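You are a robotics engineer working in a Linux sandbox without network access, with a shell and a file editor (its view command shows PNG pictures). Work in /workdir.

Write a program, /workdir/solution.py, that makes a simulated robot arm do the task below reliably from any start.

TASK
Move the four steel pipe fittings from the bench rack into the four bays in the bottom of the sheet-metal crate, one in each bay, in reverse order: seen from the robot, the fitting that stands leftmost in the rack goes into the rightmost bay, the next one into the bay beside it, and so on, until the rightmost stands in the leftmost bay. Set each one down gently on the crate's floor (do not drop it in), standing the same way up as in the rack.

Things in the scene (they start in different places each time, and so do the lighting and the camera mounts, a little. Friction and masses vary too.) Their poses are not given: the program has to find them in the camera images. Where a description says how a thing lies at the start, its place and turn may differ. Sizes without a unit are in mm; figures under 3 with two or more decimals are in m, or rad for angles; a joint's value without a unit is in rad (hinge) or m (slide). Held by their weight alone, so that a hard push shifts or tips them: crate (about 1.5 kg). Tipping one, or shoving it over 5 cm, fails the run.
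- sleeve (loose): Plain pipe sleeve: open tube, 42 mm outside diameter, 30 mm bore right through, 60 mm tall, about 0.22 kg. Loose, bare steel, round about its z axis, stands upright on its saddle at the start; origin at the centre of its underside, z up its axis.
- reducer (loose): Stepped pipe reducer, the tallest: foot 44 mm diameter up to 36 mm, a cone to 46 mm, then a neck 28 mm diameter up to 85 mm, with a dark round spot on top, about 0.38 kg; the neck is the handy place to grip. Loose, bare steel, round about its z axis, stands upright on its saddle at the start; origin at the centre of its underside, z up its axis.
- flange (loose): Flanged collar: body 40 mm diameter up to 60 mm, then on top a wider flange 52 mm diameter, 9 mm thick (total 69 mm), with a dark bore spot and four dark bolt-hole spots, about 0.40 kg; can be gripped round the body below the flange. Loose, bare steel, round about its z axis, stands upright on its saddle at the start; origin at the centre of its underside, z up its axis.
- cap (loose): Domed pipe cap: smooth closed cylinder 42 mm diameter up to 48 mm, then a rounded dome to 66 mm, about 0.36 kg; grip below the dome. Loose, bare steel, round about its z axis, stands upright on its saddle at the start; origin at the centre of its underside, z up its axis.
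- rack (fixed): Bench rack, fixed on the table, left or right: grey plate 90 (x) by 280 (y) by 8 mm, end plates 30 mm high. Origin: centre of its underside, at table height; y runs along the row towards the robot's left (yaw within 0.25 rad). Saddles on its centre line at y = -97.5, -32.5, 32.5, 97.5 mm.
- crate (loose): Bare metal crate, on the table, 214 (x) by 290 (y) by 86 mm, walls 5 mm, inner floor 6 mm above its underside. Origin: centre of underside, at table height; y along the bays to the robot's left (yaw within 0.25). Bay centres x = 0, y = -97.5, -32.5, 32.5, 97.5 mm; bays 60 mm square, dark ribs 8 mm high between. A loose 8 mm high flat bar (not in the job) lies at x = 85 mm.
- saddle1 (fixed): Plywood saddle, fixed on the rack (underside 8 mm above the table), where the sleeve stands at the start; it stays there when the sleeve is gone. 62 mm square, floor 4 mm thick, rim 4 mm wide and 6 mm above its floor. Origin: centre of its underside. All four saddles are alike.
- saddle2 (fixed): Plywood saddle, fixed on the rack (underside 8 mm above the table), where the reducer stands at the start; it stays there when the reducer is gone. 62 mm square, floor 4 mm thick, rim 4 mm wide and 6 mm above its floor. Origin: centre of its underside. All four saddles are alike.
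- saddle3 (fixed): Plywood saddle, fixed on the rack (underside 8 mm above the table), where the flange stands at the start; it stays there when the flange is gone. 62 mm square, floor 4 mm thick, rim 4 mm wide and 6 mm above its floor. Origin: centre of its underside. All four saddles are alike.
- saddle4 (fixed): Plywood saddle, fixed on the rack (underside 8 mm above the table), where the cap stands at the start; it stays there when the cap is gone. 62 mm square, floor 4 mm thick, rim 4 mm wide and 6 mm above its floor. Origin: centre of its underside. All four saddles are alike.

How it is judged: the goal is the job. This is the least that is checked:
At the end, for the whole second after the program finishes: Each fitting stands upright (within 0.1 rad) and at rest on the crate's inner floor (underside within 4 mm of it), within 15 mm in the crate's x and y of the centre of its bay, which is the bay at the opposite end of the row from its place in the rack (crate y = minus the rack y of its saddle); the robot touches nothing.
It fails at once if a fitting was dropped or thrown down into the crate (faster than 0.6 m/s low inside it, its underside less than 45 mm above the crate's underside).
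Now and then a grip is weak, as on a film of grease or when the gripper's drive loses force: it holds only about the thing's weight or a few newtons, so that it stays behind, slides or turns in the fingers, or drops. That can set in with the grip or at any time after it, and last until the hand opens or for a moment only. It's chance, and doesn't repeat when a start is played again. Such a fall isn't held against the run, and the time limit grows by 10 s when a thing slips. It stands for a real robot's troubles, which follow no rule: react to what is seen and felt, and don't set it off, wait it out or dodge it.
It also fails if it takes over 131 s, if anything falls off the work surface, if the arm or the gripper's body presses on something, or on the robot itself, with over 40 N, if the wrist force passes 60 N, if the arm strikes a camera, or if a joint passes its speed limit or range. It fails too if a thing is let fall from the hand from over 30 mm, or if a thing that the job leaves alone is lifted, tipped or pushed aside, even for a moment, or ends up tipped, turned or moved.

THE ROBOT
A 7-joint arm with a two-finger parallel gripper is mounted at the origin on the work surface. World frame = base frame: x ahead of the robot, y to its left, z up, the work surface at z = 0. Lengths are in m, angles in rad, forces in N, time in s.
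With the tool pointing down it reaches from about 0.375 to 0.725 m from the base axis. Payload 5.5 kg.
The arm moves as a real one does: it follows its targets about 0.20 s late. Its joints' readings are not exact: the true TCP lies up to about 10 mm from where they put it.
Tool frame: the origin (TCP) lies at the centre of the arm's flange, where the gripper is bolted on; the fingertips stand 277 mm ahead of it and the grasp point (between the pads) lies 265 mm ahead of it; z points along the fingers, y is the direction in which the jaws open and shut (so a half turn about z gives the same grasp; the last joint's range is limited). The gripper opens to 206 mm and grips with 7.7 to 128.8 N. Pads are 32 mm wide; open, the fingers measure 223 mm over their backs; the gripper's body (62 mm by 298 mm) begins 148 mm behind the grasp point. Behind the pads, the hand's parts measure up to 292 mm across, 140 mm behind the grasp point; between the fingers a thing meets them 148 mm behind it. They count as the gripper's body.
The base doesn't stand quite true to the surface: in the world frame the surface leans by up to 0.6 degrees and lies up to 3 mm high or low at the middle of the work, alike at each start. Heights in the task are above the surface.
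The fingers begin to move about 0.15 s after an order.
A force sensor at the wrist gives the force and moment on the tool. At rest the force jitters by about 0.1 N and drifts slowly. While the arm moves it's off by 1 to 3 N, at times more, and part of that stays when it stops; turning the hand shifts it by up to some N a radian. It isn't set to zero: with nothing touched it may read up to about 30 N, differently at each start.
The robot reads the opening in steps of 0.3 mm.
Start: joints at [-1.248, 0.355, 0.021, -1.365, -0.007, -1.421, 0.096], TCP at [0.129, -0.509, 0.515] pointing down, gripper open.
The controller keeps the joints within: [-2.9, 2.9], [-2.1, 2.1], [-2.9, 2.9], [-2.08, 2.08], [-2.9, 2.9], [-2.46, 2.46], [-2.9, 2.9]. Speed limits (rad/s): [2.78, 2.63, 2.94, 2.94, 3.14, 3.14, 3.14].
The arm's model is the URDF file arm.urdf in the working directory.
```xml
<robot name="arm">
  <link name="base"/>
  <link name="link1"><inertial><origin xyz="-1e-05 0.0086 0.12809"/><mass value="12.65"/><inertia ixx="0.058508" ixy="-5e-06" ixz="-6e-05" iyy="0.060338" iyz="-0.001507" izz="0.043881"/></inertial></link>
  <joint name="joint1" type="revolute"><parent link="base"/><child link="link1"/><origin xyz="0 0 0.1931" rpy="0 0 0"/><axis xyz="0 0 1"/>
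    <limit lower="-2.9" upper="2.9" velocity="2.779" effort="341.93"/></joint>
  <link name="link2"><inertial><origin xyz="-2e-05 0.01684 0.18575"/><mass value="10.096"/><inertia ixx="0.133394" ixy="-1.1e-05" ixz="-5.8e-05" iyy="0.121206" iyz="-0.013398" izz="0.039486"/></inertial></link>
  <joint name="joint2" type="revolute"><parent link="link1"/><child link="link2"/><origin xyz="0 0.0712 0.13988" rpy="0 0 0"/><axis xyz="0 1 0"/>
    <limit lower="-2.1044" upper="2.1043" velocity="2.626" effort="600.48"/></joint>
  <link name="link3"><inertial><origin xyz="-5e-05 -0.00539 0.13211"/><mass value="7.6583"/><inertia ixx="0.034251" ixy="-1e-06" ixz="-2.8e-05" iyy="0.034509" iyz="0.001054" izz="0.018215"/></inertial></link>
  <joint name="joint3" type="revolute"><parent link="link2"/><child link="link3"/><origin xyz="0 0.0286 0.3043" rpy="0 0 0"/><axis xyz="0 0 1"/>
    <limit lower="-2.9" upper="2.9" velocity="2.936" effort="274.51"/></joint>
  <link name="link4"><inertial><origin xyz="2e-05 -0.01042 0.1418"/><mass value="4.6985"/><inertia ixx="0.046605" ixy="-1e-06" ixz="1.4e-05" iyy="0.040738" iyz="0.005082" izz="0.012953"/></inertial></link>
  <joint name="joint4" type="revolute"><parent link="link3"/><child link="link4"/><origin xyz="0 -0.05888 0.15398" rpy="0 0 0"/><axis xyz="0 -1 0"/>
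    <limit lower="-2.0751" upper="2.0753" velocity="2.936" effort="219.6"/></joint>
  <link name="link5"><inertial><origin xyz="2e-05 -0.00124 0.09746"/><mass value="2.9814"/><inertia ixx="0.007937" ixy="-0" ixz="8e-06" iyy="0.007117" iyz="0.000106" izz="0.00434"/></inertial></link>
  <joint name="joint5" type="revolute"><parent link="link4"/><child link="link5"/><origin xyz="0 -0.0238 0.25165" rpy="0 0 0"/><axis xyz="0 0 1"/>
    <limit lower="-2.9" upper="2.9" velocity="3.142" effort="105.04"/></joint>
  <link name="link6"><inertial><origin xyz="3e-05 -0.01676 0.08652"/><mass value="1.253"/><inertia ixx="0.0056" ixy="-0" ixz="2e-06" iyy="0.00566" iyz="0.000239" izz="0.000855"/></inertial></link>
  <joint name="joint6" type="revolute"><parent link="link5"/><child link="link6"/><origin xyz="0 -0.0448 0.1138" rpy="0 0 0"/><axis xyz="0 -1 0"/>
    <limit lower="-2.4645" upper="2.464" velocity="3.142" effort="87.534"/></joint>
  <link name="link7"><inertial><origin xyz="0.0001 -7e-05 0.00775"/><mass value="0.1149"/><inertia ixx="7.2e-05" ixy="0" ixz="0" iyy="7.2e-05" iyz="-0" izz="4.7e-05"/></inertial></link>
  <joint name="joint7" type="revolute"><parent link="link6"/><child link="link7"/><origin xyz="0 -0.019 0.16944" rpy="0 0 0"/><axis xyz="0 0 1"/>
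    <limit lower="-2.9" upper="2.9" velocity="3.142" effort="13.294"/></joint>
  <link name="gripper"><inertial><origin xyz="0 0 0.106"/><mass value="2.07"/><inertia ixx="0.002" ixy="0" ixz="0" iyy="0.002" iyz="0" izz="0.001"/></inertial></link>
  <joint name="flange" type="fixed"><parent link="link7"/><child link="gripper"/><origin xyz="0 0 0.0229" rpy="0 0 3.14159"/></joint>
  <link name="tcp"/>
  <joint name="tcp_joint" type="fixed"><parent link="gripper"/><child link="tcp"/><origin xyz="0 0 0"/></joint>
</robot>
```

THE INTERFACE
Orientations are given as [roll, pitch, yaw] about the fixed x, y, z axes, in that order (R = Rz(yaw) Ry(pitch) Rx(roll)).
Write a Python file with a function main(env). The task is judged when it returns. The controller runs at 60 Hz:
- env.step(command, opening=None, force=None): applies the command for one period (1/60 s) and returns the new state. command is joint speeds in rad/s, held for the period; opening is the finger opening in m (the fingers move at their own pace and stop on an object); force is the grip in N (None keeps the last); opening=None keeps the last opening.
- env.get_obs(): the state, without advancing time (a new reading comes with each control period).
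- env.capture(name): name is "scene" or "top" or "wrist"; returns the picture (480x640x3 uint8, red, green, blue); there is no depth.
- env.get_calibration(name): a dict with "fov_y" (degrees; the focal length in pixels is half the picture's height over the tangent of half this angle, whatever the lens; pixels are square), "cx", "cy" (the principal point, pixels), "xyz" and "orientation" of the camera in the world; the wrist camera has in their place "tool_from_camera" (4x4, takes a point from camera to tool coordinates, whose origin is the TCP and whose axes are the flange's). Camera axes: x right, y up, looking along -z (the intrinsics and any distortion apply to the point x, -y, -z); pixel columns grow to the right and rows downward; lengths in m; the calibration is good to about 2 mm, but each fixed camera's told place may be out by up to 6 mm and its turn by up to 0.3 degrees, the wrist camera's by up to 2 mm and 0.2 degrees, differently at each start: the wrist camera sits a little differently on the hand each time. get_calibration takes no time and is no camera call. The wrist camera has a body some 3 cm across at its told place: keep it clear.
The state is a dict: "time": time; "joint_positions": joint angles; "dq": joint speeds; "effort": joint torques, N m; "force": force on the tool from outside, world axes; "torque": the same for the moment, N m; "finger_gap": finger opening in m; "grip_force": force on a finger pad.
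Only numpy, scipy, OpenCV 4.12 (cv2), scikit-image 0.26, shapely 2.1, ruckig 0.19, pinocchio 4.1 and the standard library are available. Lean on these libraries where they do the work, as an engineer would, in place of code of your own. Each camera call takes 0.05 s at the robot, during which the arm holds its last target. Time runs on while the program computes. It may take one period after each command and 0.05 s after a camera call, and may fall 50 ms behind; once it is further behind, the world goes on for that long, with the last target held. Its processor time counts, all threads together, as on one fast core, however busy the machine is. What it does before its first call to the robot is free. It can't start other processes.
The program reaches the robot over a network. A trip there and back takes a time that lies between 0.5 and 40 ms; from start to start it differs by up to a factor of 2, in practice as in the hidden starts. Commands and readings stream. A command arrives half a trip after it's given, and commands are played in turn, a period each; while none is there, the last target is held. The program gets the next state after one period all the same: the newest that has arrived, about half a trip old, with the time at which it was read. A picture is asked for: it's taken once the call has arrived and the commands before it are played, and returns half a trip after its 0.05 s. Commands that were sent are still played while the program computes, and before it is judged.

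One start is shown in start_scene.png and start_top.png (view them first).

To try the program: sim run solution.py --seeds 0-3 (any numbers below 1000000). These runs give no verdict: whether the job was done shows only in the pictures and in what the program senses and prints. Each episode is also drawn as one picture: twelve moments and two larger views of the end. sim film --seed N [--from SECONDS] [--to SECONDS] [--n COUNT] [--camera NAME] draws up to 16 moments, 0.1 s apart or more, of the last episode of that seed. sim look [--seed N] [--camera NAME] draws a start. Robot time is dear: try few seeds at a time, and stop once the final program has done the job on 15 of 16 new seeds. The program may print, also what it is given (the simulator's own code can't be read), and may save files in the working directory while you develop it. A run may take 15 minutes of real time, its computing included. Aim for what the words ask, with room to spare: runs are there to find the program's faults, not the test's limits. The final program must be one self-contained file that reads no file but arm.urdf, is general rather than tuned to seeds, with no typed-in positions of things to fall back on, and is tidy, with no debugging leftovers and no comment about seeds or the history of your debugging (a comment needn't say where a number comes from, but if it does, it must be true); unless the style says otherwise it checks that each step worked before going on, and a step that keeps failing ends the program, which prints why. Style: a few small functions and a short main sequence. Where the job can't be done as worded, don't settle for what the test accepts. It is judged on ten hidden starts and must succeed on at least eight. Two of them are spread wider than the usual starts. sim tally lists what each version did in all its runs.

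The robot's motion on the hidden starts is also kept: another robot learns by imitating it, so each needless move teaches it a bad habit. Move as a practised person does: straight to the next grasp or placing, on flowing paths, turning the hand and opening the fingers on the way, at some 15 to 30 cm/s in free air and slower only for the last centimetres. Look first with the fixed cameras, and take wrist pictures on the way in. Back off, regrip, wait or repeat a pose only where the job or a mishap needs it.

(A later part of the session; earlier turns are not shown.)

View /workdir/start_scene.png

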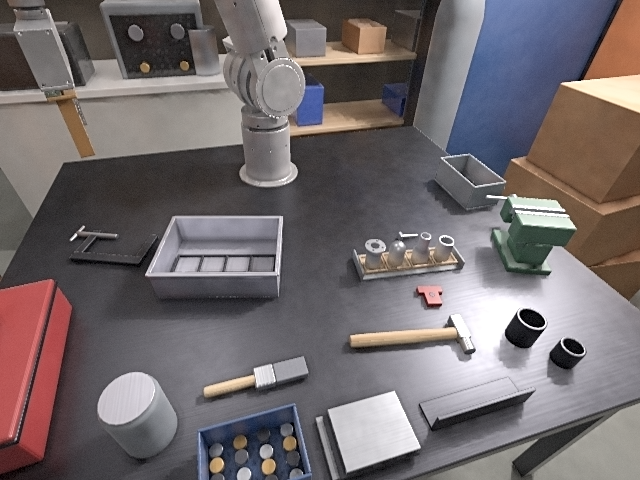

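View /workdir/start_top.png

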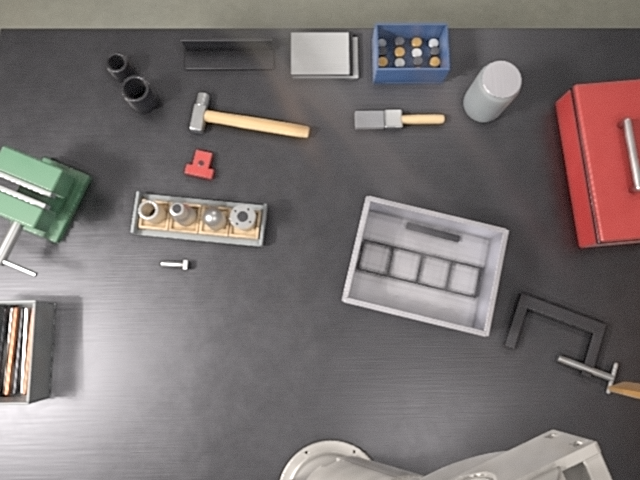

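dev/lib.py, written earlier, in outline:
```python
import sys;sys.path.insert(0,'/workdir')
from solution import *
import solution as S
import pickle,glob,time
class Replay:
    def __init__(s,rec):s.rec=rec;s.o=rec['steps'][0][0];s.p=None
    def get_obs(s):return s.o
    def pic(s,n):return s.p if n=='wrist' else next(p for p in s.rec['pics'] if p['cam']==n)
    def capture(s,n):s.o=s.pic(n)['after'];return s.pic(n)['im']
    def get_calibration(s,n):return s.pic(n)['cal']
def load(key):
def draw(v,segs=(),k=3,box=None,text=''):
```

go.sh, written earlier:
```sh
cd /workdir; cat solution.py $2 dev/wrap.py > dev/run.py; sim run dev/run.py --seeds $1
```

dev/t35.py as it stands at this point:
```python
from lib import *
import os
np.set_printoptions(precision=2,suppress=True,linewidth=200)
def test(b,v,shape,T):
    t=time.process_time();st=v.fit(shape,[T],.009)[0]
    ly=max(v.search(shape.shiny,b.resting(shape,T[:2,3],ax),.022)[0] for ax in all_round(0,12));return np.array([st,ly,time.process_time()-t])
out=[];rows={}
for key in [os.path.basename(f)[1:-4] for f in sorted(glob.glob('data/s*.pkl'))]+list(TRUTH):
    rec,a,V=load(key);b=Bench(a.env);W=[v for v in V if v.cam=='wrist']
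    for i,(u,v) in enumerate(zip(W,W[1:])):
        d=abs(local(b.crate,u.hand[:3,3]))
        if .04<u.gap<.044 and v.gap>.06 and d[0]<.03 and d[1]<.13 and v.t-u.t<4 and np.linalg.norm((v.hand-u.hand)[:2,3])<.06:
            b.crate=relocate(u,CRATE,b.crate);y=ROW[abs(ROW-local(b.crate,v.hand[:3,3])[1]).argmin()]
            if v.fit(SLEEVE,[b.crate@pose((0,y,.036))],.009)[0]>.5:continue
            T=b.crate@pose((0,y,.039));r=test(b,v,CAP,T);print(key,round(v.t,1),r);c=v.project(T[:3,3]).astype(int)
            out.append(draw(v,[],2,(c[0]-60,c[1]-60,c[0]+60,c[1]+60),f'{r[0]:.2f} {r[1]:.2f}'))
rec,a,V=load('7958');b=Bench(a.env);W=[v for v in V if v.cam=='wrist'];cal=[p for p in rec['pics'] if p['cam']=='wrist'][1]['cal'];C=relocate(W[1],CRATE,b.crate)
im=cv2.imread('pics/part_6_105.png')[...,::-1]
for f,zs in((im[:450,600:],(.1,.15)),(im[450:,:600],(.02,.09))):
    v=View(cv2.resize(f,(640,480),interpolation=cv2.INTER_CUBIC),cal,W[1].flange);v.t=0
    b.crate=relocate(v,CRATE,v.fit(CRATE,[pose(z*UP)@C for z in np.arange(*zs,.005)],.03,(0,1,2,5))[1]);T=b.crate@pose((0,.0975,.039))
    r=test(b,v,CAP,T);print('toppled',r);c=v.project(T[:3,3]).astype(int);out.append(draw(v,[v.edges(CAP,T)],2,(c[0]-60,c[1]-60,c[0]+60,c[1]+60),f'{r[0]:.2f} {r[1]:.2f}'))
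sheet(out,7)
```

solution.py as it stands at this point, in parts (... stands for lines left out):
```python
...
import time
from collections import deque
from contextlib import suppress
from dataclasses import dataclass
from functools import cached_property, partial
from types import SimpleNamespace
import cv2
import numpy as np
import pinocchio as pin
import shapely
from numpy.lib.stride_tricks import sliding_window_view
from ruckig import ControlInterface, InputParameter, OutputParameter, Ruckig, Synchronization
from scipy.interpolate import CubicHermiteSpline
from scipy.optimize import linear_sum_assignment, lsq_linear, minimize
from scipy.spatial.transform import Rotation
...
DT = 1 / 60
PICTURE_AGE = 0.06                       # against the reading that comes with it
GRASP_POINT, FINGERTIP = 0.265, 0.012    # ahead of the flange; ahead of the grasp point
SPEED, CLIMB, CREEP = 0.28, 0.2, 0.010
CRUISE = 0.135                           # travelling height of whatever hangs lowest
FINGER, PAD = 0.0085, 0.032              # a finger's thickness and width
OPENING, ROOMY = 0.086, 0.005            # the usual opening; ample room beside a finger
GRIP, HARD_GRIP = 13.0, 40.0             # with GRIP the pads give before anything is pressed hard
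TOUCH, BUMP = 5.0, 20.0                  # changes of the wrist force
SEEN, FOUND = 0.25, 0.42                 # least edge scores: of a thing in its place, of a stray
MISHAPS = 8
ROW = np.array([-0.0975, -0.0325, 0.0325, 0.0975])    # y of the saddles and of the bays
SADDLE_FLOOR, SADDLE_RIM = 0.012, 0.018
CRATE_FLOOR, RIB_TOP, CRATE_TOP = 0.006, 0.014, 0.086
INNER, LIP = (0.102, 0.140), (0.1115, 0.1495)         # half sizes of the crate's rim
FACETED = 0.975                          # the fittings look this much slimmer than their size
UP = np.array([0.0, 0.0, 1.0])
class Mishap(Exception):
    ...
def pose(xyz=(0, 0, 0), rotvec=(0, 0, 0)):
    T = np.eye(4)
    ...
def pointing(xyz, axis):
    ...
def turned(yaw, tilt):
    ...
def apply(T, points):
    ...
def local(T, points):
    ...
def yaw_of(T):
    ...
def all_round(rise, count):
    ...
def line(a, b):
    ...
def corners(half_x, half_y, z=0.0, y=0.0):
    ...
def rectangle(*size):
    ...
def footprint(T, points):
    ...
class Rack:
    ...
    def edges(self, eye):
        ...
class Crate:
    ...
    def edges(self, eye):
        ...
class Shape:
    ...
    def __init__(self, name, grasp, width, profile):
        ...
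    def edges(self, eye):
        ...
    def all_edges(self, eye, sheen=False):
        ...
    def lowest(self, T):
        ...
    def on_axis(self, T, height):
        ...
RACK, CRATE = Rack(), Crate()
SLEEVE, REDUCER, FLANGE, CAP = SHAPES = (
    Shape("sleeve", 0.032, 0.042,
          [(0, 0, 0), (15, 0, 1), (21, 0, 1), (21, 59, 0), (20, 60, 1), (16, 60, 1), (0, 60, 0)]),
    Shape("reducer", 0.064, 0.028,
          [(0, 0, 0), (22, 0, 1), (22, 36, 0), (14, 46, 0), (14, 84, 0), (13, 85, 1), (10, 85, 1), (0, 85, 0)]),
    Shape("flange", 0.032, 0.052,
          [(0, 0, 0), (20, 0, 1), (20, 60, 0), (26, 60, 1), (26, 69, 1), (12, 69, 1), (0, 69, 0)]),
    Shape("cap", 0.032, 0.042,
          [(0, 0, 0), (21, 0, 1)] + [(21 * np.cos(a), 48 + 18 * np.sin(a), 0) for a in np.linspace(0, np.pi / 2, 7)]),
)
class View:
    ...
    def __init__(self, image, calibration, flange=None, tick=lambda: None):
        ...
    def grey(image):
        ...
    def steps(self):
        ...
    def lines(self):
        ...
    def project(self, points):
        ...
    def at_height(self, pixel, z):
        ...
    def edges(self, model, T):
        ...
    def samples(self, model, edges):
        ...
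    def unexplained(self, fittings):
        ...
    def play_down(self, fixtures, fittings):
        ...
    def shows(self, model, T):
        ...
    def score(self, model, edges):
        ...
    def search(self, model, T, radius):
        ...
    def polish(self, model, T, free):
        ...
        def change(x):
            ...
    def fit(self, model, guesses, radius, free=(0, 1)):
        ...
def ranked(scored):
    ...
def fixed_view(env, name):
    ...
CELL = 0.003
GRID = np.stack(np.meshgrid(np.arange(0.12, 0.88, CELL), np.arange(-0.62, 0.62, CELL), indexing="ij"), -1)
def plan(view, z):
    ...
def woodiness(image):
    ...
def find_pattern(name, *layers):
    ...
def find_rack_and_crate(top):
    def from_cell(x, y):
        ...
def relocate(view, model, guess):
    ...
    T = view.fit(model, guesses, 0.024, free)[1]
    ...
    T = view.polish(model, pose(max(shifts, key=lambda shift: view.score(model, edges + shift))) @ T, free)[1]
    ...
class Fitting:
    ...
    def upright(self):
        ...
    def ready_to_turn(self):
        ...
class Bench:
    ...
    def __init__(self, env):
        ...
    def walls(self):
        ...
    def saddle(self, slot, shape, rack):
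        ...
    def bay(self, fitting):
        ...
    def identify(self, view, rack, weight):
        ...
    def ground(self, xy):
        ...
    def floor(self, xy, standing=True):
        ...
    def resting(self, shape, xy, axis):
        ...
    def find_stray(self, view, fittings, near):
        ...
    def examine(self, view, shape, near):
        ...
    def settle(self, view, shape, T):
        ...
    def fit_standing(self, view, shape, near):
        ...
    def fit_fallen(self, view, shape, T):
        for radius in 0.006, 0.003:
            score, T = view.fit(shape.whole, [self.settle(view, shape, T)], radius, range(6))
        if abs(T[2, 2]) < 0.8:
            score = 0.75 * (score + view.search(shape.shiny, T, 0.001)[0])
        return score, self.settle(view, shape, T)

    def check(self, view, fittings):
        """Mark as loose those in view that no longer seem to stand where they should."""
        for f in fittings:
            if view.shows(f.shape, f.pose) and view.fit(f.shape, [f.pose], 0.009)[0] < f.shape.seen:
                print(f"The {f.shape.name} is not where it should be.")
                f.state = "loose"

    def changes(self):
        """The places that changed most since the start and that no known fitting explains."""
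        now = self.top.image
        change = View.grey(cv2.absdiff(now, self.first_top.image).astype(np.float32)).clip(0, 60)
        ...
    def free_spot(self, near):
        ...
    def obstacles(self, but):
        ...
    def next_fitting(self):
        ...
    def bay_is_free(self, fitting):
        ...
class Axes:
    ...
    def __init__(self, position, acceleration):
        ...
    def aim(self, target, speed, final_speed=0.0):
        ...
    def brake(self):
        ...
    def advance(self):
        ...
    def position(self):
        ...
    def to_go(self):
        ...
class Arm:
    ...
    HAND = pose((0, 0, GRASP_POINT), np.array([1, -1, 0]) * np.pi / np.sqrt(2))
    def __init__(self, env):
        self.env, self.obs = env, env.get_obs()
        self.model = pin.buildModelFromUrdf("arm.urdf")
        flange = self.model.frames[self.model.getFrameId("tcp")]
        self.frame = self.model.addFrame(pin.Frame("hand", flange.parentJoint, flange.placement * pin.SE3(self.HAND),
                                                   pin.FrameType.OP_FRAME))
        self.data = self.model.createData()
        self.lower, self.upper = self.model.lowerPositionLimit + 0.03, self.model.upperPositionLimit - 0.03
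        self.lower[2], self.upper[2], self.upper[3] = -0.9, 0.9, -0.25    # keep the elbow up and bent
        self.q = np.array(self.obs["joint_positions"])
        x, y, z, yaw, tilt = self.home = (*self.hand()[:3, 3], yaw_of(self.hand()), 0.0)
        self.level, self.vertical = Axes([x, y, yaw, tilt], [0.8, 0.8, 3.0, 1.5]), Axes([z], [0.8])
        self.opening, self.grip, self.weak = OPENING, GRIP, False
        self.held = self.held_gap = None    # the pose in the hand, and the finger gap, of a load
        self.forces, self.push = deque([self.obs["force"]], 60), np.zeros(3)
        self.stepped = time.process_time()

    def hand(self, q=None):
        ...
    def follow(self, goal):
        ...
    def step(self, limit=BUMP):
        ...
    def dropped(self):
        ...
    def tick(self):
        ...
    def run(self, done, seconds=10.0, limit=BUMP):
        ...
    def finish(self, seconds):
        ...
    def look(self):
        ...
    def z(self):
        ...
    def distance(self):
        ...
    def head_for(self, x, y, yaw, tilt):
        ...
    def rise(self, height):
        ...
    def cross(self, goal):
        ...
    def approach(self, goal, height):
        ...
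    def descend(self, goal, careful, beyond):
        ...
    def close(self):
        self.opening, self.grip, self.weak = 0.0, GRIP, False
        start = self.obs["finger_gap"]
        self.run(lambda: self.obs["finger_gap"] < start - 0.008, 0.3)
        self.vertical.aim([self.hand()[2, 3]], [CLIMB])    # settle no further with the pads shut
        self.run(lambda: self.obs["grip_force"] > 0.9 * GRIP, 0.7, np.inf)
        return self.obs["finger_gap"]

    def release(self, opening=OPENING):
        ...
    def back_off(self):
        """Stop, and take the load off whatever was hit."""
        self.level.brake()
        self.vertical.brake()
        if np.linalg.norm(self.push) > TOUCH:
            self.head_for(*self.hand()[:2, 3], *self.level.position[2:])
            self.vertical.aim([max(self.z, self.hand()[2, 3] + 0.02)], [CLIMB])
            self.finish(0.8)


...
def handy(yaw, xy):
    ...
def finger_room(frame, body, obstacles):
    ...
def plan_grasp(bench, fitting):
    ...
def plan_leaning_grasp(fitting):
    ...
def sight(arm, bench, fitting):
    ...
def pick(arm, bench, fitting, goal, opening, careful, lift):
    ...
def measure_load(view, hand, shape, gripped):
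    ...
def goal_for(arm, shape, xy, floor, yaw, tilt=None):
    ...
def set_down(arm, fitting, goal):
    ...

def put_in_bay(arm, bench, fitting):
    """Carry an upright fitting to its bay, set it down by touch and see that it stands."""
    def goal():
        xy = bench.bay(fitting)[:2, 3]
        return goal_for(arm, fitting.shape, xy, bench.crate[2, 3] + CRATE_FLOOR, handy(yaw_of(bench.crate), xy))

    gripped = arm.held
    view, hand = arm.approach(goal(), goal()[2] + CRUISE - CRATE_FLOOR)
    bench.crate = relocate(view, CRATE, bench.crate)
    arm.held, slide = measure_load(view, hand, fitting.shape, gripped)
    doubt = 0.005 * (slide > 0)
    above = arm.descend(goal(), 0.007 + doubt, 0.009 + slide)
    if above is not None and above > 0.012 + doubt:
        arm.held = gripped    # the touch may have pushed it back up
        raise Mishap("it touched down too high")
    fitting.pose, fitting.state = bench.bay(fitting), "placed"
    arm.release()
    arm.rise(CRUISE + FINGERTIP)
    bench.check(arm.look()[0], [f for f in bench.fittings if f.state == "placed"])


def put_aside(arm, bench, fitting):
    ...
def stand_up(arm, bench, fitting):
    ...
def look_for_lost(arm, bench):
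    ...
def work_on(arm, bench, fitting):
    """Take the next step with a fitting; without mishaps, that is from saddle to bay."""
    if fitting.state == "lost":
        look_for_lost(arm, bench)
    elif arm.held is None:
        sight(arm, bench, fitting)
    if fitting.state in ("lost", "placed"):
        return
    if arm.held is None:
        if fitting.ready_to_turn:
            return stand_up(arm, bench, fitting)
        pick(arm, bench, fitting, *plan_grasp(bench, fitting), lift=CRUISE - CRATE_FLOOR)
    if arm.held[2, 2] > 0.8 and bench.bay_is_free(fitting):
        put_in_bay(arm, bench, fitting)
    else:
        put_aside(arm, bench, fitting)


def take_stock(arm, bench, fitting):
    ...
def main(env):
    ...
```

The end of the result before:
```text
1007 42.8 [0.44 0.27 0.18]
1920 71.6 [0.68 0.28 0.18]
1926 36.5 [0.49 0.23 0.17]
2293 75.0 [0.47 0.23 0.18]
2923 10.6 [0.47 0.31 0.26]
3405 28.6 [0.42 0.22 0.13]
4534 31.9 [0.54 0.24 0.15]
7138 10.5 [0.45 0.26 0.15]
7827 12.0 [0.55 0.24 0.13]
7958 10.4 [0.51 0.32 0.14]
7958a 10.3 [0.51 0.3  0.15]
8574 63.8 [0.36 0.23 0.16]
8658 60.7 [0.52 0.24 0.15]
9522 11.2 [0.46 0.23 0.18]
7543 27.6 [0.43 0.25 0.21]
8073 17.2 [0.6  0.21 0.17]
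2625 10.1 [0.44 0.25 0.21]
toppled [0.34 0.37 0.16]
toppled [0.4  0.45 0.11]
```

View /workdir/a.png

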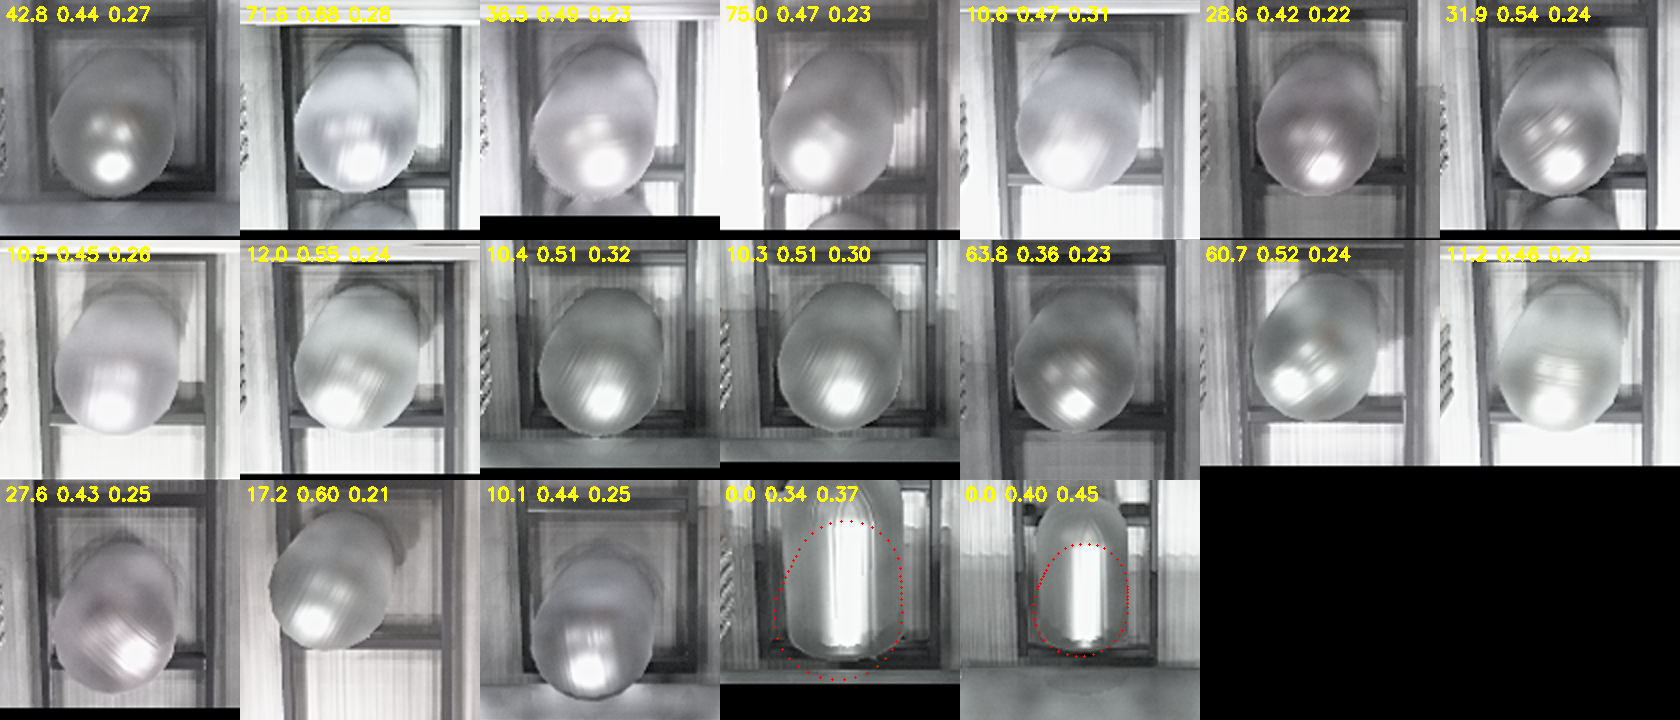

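```bash
cd /workdir && python3 - <<'E'
s=open('solution.py').read()
def rep(a,b):
    global s
    assert s.count(a)==1,a
    s=s.replace(a,b)
rep('''    def check(self, view, fittings):
        """Mark as loose those in view that no longer seem to stand where they should."""
        for f in fittings:
            if view.shows(f.shape, f.pose) and view.fit(f.shape, [f.pose], 0.009)[0] < f.shape.seen:
                print(f"The {f.shape.name} is not where it should be.")
''','''    def stands(self, view, fitting):
        shape, T = fitting.shape, fitting.pose
        needed = [shape.seen]
        if shape is CAP and fitting.state == "placed":    # its outline is much the same when it lies
            needed += [0.05 + view.search(shape.shiny, self.resting(shape, T[:2, 3], T[:3, :3] @ axis), 0.022)[0]
                       for axis in all_round(0.0, 8)]
        return view.fit(shape, [T], 0.009)[0] > max(needed)

    def check(self, view, fittings):
        """Mark as loose those in view that no longer seem to stand where they should."""
        for f in fittings:
            if view.shows(f.shape, f.pose) and not self.stands(view, f):
                print(f"The {f.shape.name} does not stand where it should.")
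''')
rep('''        self.opening, self.grip, self.weak = OPENING, GRIP, False
''','''        self.opening, self.grip = OPENING, GRIP
        self.weak = self.jolted = False     # the grip has sagged; the load may have turned in it
''')
rep('''        self.opening, self.grip, self.weak = 0.0, GRIP, False
''','''        self.opening, self.grip, self.weak, self.jolted = 0.0, GRIP, False, False
''')
rep('''        if np.linalg.norm(self.push) > TOUCH:
            self.head_for(''','''        if np.linalg.norm(self.push) > TOUCH:
            self.jolted = True
            self.head_for(''')
rep("    if arm.held[2, 2] > 0.8 and bench.bay_is_free(fitting):","    if arm.held[2, 2] > 0.8 and not arm.jolted and bench.bay_is_free(fitting):")
rep('''    gripped = arm.held
    view, hand = arm.approach(goal()''','''    view, hand = arm.approach(goal()''')
rep("measure_load(view, hand, fitting.shape, gripped)\n    doubt","measure_load(view, hand, fitting.shape, arm.held)\n    doubt")
rep('''        arm.held = gripped    # the touch may have pushed it back up
''','')
open('solution.py','w').write(s)
s=open('dev/t35.py').read()
s=s.replace("for ax in all_round(0,12))","for ax in np.array(all_round(0,8))@T[:3,:3].T)")
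s=s.replace("print('toppled',r);","f=b.fittings[0];f.pose,f.state,f.shape=T,'placed',CAP;print('toppled',r,b.stands(v,f),b.find_stray(v,[f],T[:2,3]),f.state,f.pose[:3,2]);")
open('dev/t35.py','w').write(s)
E
python3 dev/t35.py; sed -n '/^def put_in_bay/,/^def stand_up/p' solution.py
```

```text
1007 42.8 [0.44 0.26 0.11]
1920 71.6 [0.68 0.34 0.11]
1926 36.5 [0.49 0.31 0.11]
2293 75.0 [0.47 0.27 0.1 ]
2923 10.6 [0.47 0.33 0.1 ]
3405 28.6 [0.42 0.27 0.11]
4534 31.9 [0.54 0.31 0.13]
7138 10.5 [0.45 0.32 0.11]
7827 12.0 [0.55 0.3  0.16]
7958 10.4 [0.51 0.34 0.12]
7958a 10.3 [0.51 0.29 0.11]
8574 63.8 [0.36 0.27 0.13]
8658 60.7 [0.52 0.3  0.09]
9522 11.2 [0.46 0.33 0.1 ]
7543 27.6 [0.43 0.28 0.1 ]
8073 17.2 [0.6  0.27 0.12]
2625 10.1 [0.44 0.28 0.1 ]
toppled [0.34 0.38 0.18] False True loose [ 0.02 -1.    0.06]
toppled [0.4  0.46 0.1 ] False True loose [ 0.01 -1.   -0.04]
def put_in_bay(arm, bench, fitting):
    """Carry an upright fitting to its bay, set it down by touch and see that it stands."""
    def goal():
        xy = bench.bay(fitting)[:2, 3]
        return goal_for(arm, fitting.shape, xy, bench.crate[2, 3] + CRATE_FLOOR, handy(yaw_of(bench.crate), xy))

    view, hand = arm.approach(goal(), goal()[2] + CRUISE - CRATE_FLOOR)
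    bench.crate = relocate(view, CRATE, bench.crate)
    arm.held, slide = measure_load(view, hand, fitting.shape, arm.held)
    doubt = 0.005 * (slide > 0)
    above = arm.descend(goal(), 0.007 + doubt, 0.009 + slide)
    if above is not None and above > 0.012 + doubt:
        raise Mishap("it touched down too high")
    fitting.pose, fitting.state = bench.bay(fitting), "placed"
    arm.release()
    arm.rise(CRUISE + FINGERTIP)
    bench.check(arm.look()[0], [f for f in bench.fittings if f.state == "placed"])


def put_aside(arm, bench, fitting):
    """Carry a fitting to a free spot. A lying one is laid across the arm's reach, ready to
    be stood up; one that stands on its head is tipped over."""
    xy, bearing = bench.free_spot(fitting.pose[:2, 3])
    yaw = bearing + (np.pi / 2 if abs(arm.held[0, 2]) > 0.7 else 0.0)
    tilt = None if arm.held[2, 2] > 0.8 else 0.85 if arm.held[2, 2] < -0.8 else 0.0
    goal = goal_for(arm, fitting.shape, xy, bench.floor(xy), yaw, tilt)
    arm.rise(goal[2] + CRUISE)
    arm.cross(goal)
    set_down(arm, fitting, goal)
    fitting.laid_out = True


def stand_up(arm, bench, fitting):
```

```bash
cd /workdir && sed -i 's/needed += \[0.05 + view/needed += [0.03 + view/' solution.py && cat > dev/h.py <<'E'

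_rel = relocate; _n = [0]
def relocate(view, model, T):
    R = _rel(view, model, T)
    if model is CRATE:
        _n[0] += 1
        if _n[0] == 1: R = R @ pose((0, .025, 0)); print('INJECT misfit')
    return R
E
bash dev/go.sh 105 dev/h.py; sim tally | tail -3
```

```text
seed 105: ran (42.11 s, 0.08 s of it while the program computed)
  peaks (forces smoothed over 0.04 s; joint_speed as a share of its limit): {'wrist_N': 22.05, 'joint_speed': 0.22}
  printed:
    rec 7958
    INJECT misfit
      7.7 measure_load: cap slide 0.0 [-1.  -0.7] from [ 1.1 -0.8]
      8.9 descend: 7.9 xyerr [1.6 0.4]
    The cap does not stand where it should.
      9.7 check: cap 0.20 [ 6.8 -6.7]
      10.3 check: reducer 0.00 [0. 0.]
      11.6 examine: cap 0.56 [608.8 300.3  33.9] axis [0. 0. 1.] near [607.8 318.7]
      19.5 measure_load: sleeve slide 0.0 [ 1.4 -3.2] from [ 0.7 -3.2]
      21.4 descend: -1.1 xyerr [0.6 0.2]
      22.3 check: sleeve 0.79 [-0.7 -0. ]
      29.1 measure_load: flange slide 0.0 [0.6 1.3] from [0.6 1.3]
      31.1 descend: -1.3 xyerr [0.6 0.2]
      31.9 check: flange 0.59 [-0.9 -0.7]
      37.8 measure_load: reducer slide 0.0 [  0.4 -21.7] from [  0.4 -21.8]
      39.6 descend: -0.3 xyerr [0.6 0.1]
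      40.3 check: reducer 0.72 [-0.1  0.6]
    All four stand in their bays.
seed 105 drawn, picture: /workdir/pics/film_44_105.png
1 run
version 19, dev/run.py: 1 runs, on seeds 105; peak wrist force 22 N, highest fall 0 mm, largest shift of a thing to be left alone 0 mm
version 20, dev/run.py: 1 runs, on seeds 105; peak wrist force 22 N, highest fall 1 mm, largest shift of a thing to be left alone 4 mm
The program as it stands hasn't run.
```

```bash
cd /workdir && sim film --seed 105 --from 8.8 --to 11.8 --n 4 --camera wrist
```

View /workdir/pics/part_10_105.png

```text
picture: /workdir/pics/part_10_105.png
```

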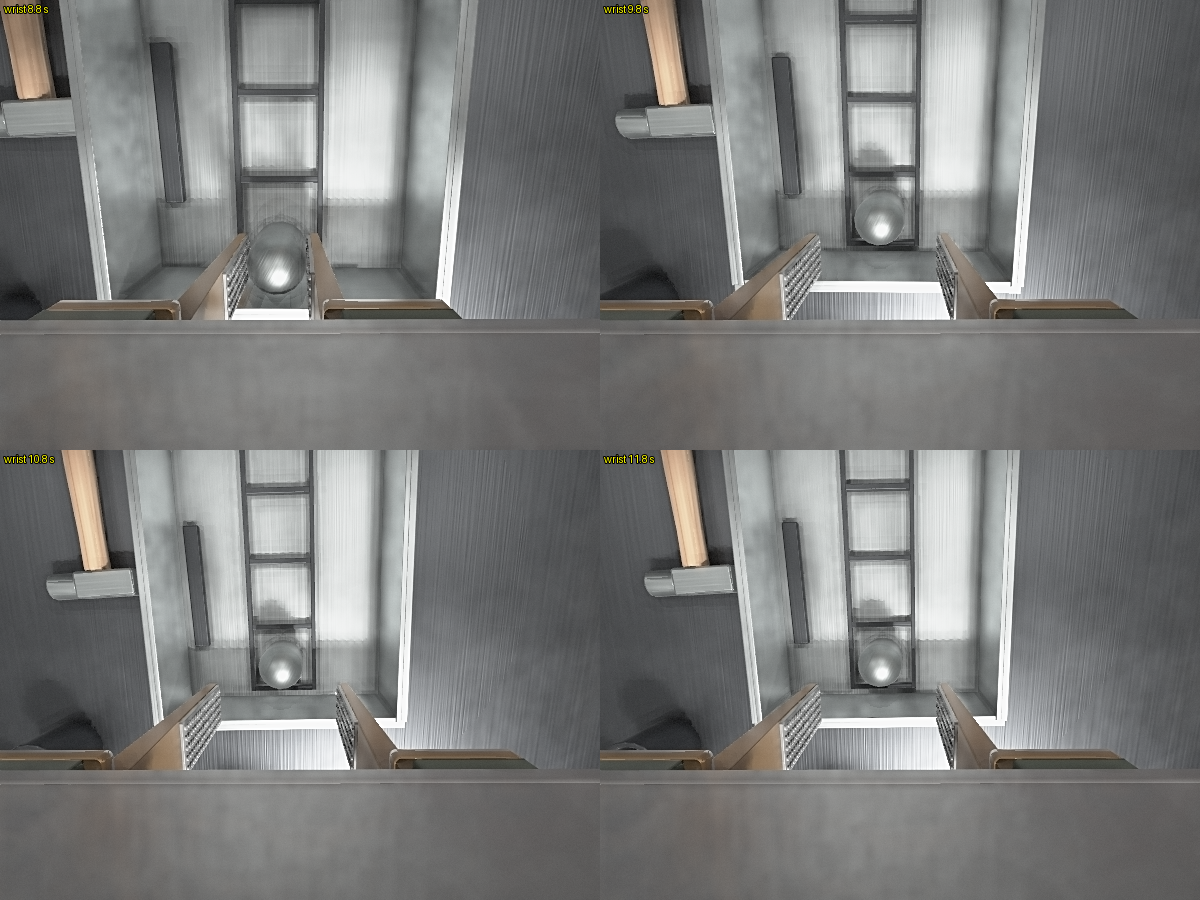

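```bash
cd /workdir && cat > dev/t36.py <<'E'
from lib import *
import os
np.set_printoptions(precision=1,suppress=True,linewidth=200)
R=[]
for key in [os.path.basename(f)[1:-4] for f in sorted(glob.glob('data/s*.pkl'))]+list(TRUTH):
    rec,a,V=load(key);b=Bench(a.env);W=[v for v in V if v.cam=='wrist']
    for i,(u,v) in enumerate(zip(W,W[1:])):
        d=abs(local(b.crate,u.hand[:3,3]))
        if .02<u.gap<.06 and d[0]<.03 and d[1]<.13 and v.t-u.t<4 and np.linalg.norm((v.hand-u.hand)[:2,3])<.06 and v.hand[2,3]<.11:
            b.crate=relocate(u,CRATE,b.crate);o=[]
            for dy in 0,.015,-.015:
                try:T=relocate(v,CRATE,b.crate@pose((0,dy,0)));o.append(np.linalg.norm((T-b.crate)[:2,3])*1e3)
                except Mishap:o.append(99)
            R.append([v.hand[2,3]*1e3]+o)
R=np.array(R);print(len(R),'z',np.percentile(R[:,0],[0,50,100]));print(np.sort(R[:,1])[::-1][:12],np.median(R[:,1]));print((R[:,1:]>7).sum(0))
E
OMP_NUM_THREADS=1 python3 dev/t36.py
```

```text
62 z [47.1 50.7 68.3]
[8.6 7.9 3.9 3.4 3.3 2.8 2.8 2.7 2.6 2.5 2.4 2.4] 1.1418386473182753
[2 2 1]
```

```bash
cd /workdir && python3 - <<'E'
s=open('solution.py').read()
def rep(a,b):
    global s
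    assert s.count(a)==1,a
    s=s.replace(a,b)
rep('''    if above is not None and above > 0.012 + doubt:
        raise Mishap("it touched down too high")
''','''    if above is not None and above > 0.005 + doubt:    # it hangs low in the pads, or has met a rib
        arm.finish(0.6)
        view, hand = arm.look()
        bench.crate = relocate(view, CRATE, bench.crate)
        if above > 0.025 or np.linalg.norm(hand[:2, 3] - goal()[:2]) > 0.007:
            arm.jolted = True
            raise Mishap("it touched something other than the floor of its bay")
''')
open('solution.py','w').write(s)
E
bash dev/go.sh 105 dev/h.py; sim tally | tail -2
```

```text
seed 105: ran (53.65 s, 0.24 s of it while the program computed)
  peaks (forces smoothed over 0.04 s; joint_speed as a share of its limit): {'wrist_N': 23.82, 'joint_speed': 0.3}
  printed:
    rec 7958
    INJECT misfit
      7.8 measure_load: cap slide 0.0 [-1.7 -0.7] from [ 1.1 -0.8]
      8.9 descend: 8.3 xyerr [1.5 0.2]
    Trouble with the cap at 9.9 s: it touched something other than the floor of its bay.
      9.9 free_spot: [410.  -0.]
      14.5 descend: 0.8 xyerr [0.7 0. ]
      15.6 check: reducer 0.00 [0. 0.]
      16.7 examine: cap 0.56 [408.9   1.1  30.9] axis [0. 0. 1.] near [410.7   0. ]
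      16.7 plan_grasp: [ 0.409  0.001  0.03  -0.012  0.   ] 0.086
      20.7 measure_load: cap slide 0.0 [-1.3 -0.1] from [ 0.1 -0.1]
      22.5 descend: 0.1 xyerr [0.5 0.2]
      23.4 check: cap 0.48 [-0.7  0.7]
      31.1 measure_load: sleeve slide 0.0 [ 1.4 -3.2] from [ 0.7 -3.2]
      33.1 descend: -1.3 xyerr [0.6 0.2]
      33.9 check: sleeve 0.80 [-0.6 -0. ]
      40.8 measure_load: flange slide 0.0 [0.6 1.3] from [0.6 1.3]
      42.6 descend: -0.7 xyerr [0.6 0.1]
      43.5 check: flange 0.61 [-0.7 -0.4]
      49.4 measure_load: reducer slide 0.0 [  0.4 -21.8] from [  0.4 -21.8]
      51.2 descend: 0.2 xyerr [0.7 0.1]
      51.8 check: reducer 0.71 [-0.2  0.6]
    All four stand in their bays.
seed 105 drawn, picture: /workdir/pics/film_45_105.png
1 run
version 21, dev/run.py: 1 runs, on seeds 105; peak wrist force 24 N, highest fall 0 mm, largest shift of a thing to be left alone 5 mm
The program as it stands hasn't run.
```

```bash
cd /workdir && python3 - <<'E'
import sys;sys.path.insert(0,'dev')
from lib import *
rec,a,V=load('7958');S=rec['steps'];t=np.array([o['time'] for o,_,_ in S]);P=np.array([a.hand(o['joint_positions'])[:3,3] for o,_,_ in S]);g=np.array([o['finger_gap'] for o,_,_ in S])
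tt=np.arange(23,44,.01);Q=np.stack([np.interp(tt,t,P[:,i]) for i in range(3)],1);v=(Q[8:]-Q[:-8])/.08
im=np.full((520,1500,3),255,np.uint8);X=lambda x:((x-23)/21*1500)
for y,c in((np.linalg.norm(v,axis=1),(0,0,0)),(Q[4:-4,2],(255,0,0)),(np.interp(tt,t,g)[4:-4],(0,160,0))):
    cv2.polylines(im,[np.c_[X(tt[4:-4]),500-y*1300].astype(np.int32)],False,c,1)
for k in range(23,44):cv2.putText(im,str(k),(int(X(k)),515),0,.4,(0,0,0))
for y in(.1,.2,.3):cv2.line(im,(0,int(500-y*1300)),(1500,int(500-y*1300)),(220,220,220))
for w in V:
    if w.t>23:cv2.line(im,(int(X(w.t)),0),(int(X(w.t)),500),(0,0,255))
cv2.imwrite('a.png',im)
E
```

View /workdir/a.png

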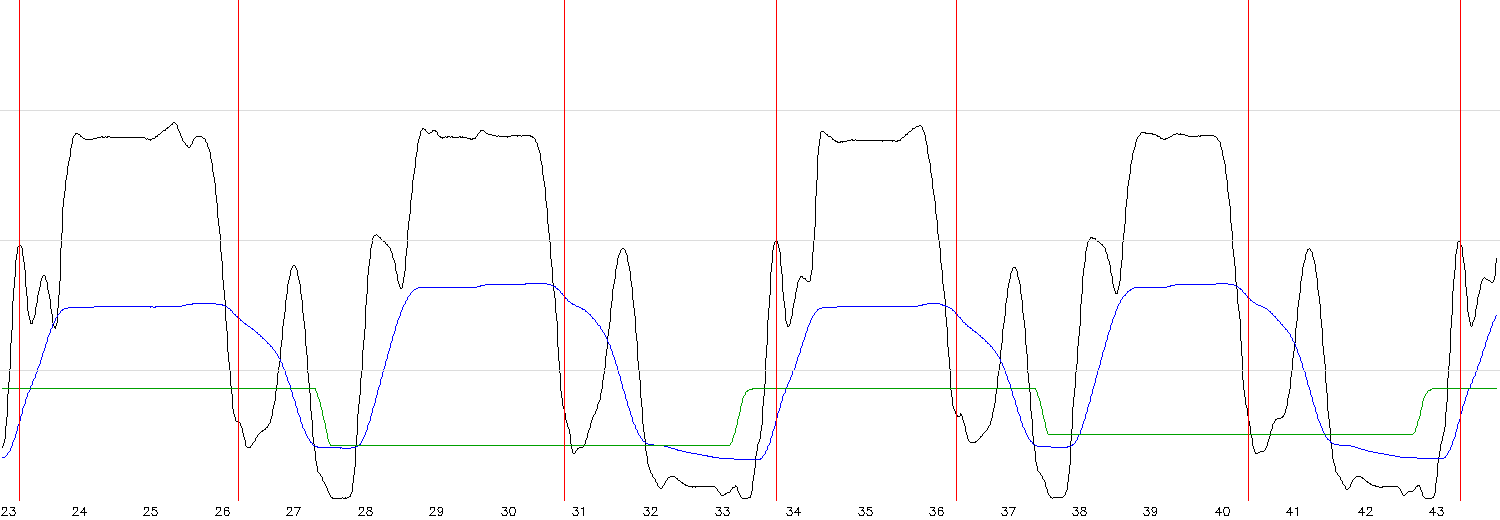

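```bash
cd /workdir && awk 'length>120' solution.py; cp solution.py dev/v14.py; cat > dev/end.py <<'E'
import sys,re,subprocess,cv2,numpy as np
log=open(sys.argv[1]).read();rows=[]
def film(seed,t,cam):
    o=subprocess.run(['sim','film','--seed',seed,'--from',f'{t:.1f}','--to',f'{t+.1:.1f}','--n','1','--camera',cam],capture_output=True,text=True).stdout
    return cv2.resize(cv2.imread(re.search(r'picture: (\S+)',o)[1]),(640,480))
for seed,T in re.findall(r'seed (\d+): \w+ \(([\d.]+) s',log):
    T=float(T);up=lambda im,h:cv2.resize(im,None,fx=h/len(im),fy=h/len(im),interpolation=cv2.INTER_CUBIC)
    r=np.hstack([up(film(seed,0,'top')[110:290,110:530],300),up(film(seed,T-.2,'scene')[170:380,130:530],300),up(film(seed,T-5.6,'top')[110:290,110:530],300),up(film(seed,T-.2,'wrist')[170:340,220:380],300)])
    cv2.putText(r,seed,(5,25),0,.9,(0,255,255),2);rows.append(r)
cv2.imwrite('/workdir/a.png',np.vstack(rows))
E
sim run solution.py --seeds 108-111 | tee dev/l1 | grep -v "drawn\|printed"; python3 dev/end.py dev/l1
```

View /workdir/a.png

```text
seed 108: ran (39.42 s, 0.11 s of it while the program computed)
  peaks (forces smoothed over 0.04 s; joint_speed as a share of its limit): {'wrist_N': 25.06, 'joint_speed': 0.23}
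    All four stand in their bays.
seed 109: ran (38.09 s, 0.08 s of it while the program computed)
  peaks (forces smoothed over 0.04 s; joint_speed as a share of its limit): {'wrist_N': 18.78, 'joint_speed': 0.29}
    All four stand in their bays.
seed 110: ran (41.84 s, 0.11 s of it while the program computed)
  peaks (forces smoothed over 0.04 s; joint_speed as a share of its limit): {'wrist_N': 28.08, 'joint_speed': 0.27}
    All four stand in their bays.
seed 111: ran (38.27 s, 0.08 s of it while the program computed)
  peaks (forces smoothed over 0.04 s; joint_speed as a share of its limit): {'wrist_N': 28.17, 'joint_speed': 0.23}
    All four stand in their bays.
4 run
```

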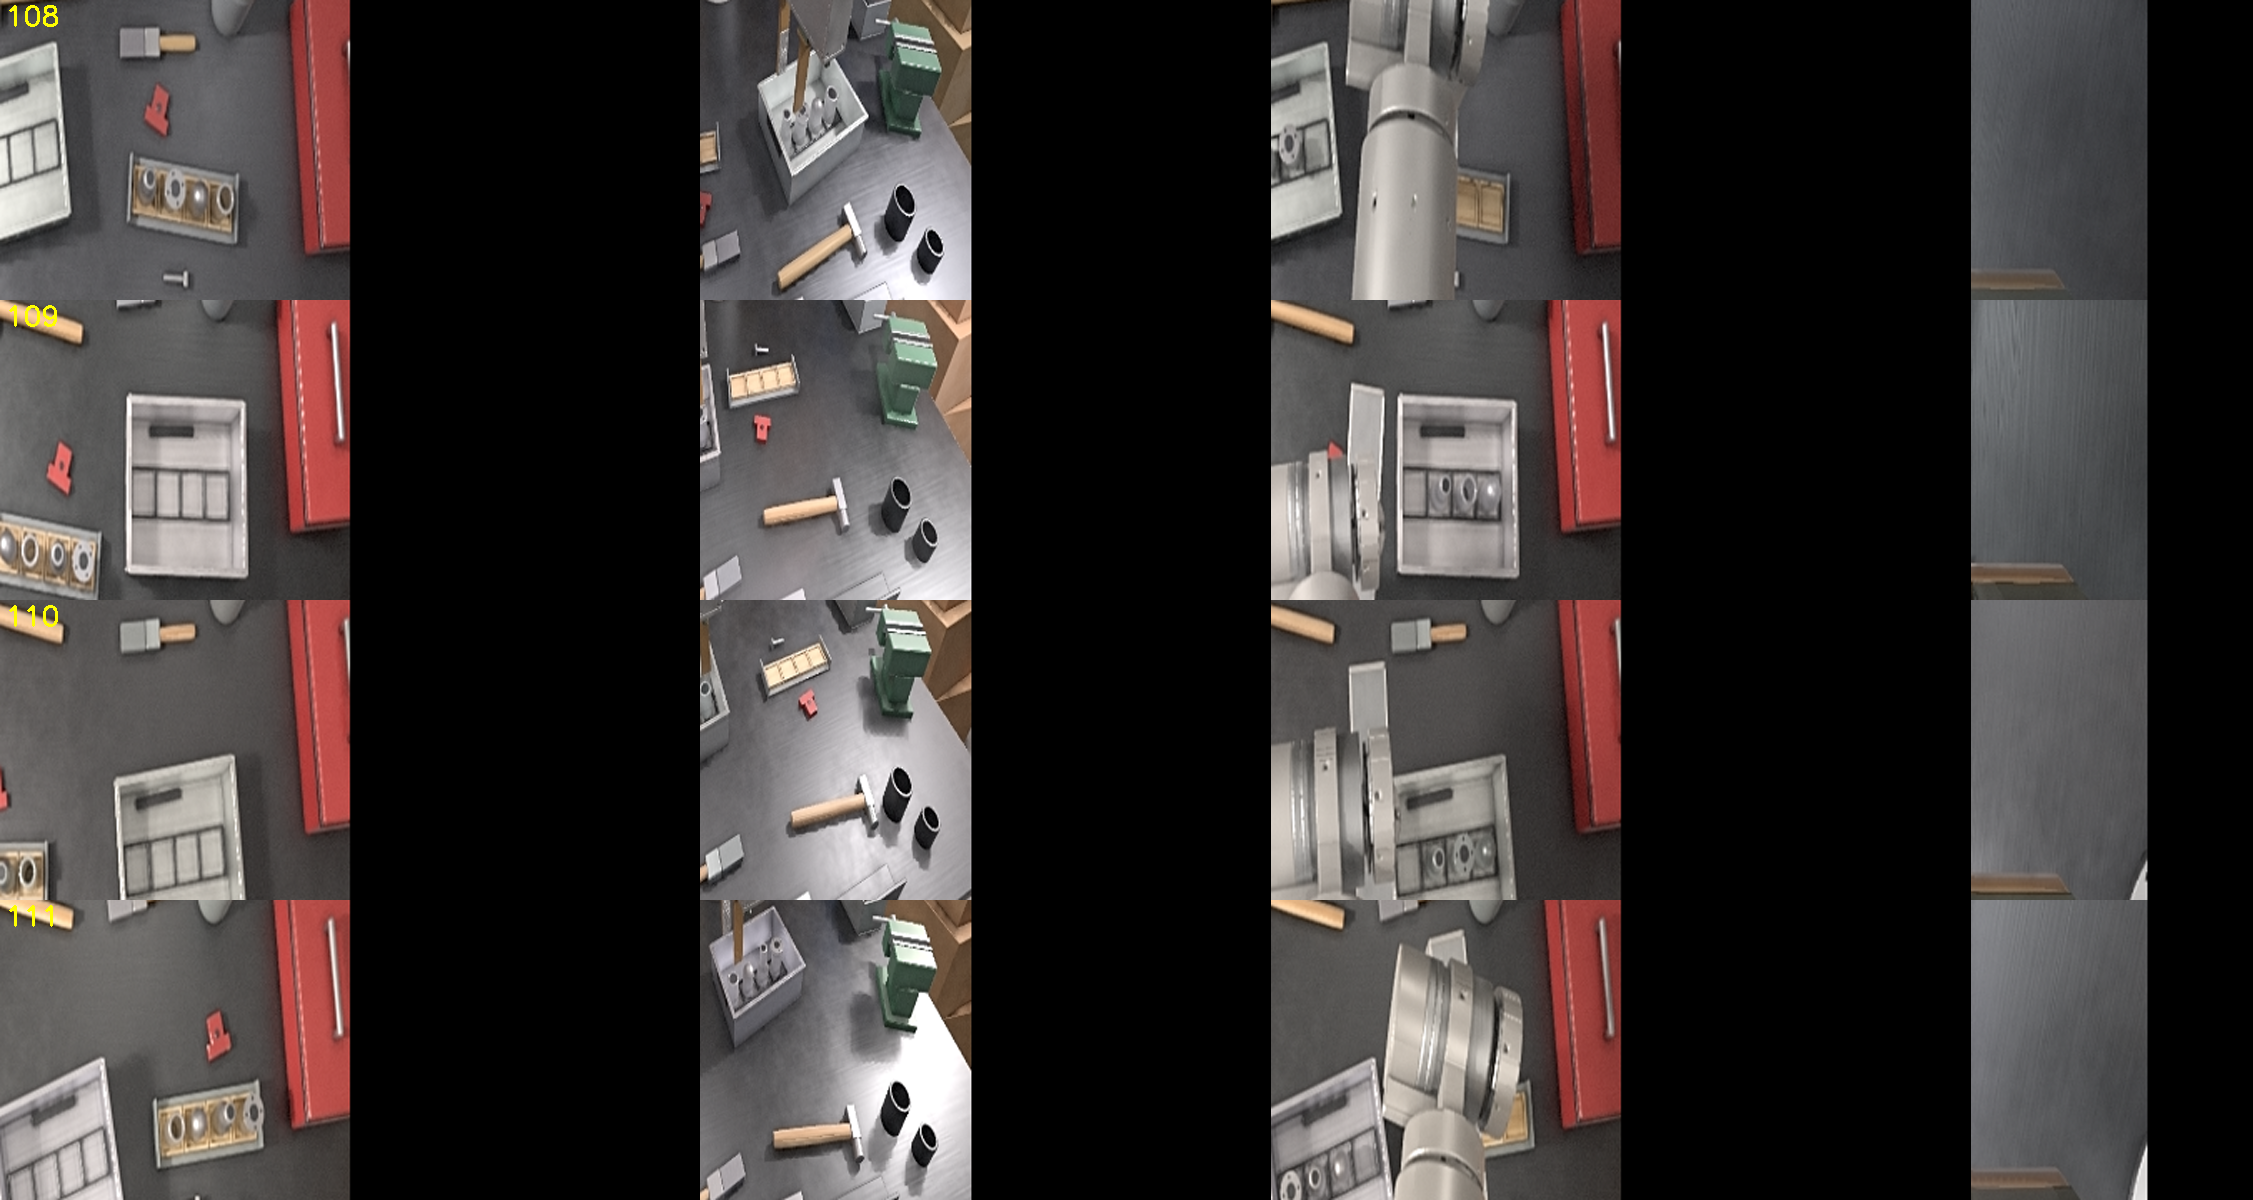

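```bash
cd /workdir && python3 - <<'E'
s=open('dev/end.py').read()
s=s.replace("[1]),(640,480))","[1])[:450,:600],(640,480))").replace("[110:290,110:530]","[130:320,110:550]").replace("[170:380,130:530]","[180:350,130:530]").replace("film(seed,T-5.6,'top')","film(seed,T-5.0,'top')")
s=s.replace("np.hstack([up(film(seed,0,'top')[130:320,110:550],300)","np.hstack([up(film(seed,0,'top')[130:320,110:550],240)").replace("[180:350,130:530],300","[180:350,130:530],240").replace("[130:320,110:550],300","[130:320,110:550],240").replace("[170:340,220:380],300","[190:340,230:370],240")
open('dev/end.py','w').write(s)
E
python3 dev/end.py dev/l1
```

View /workdir/a.png

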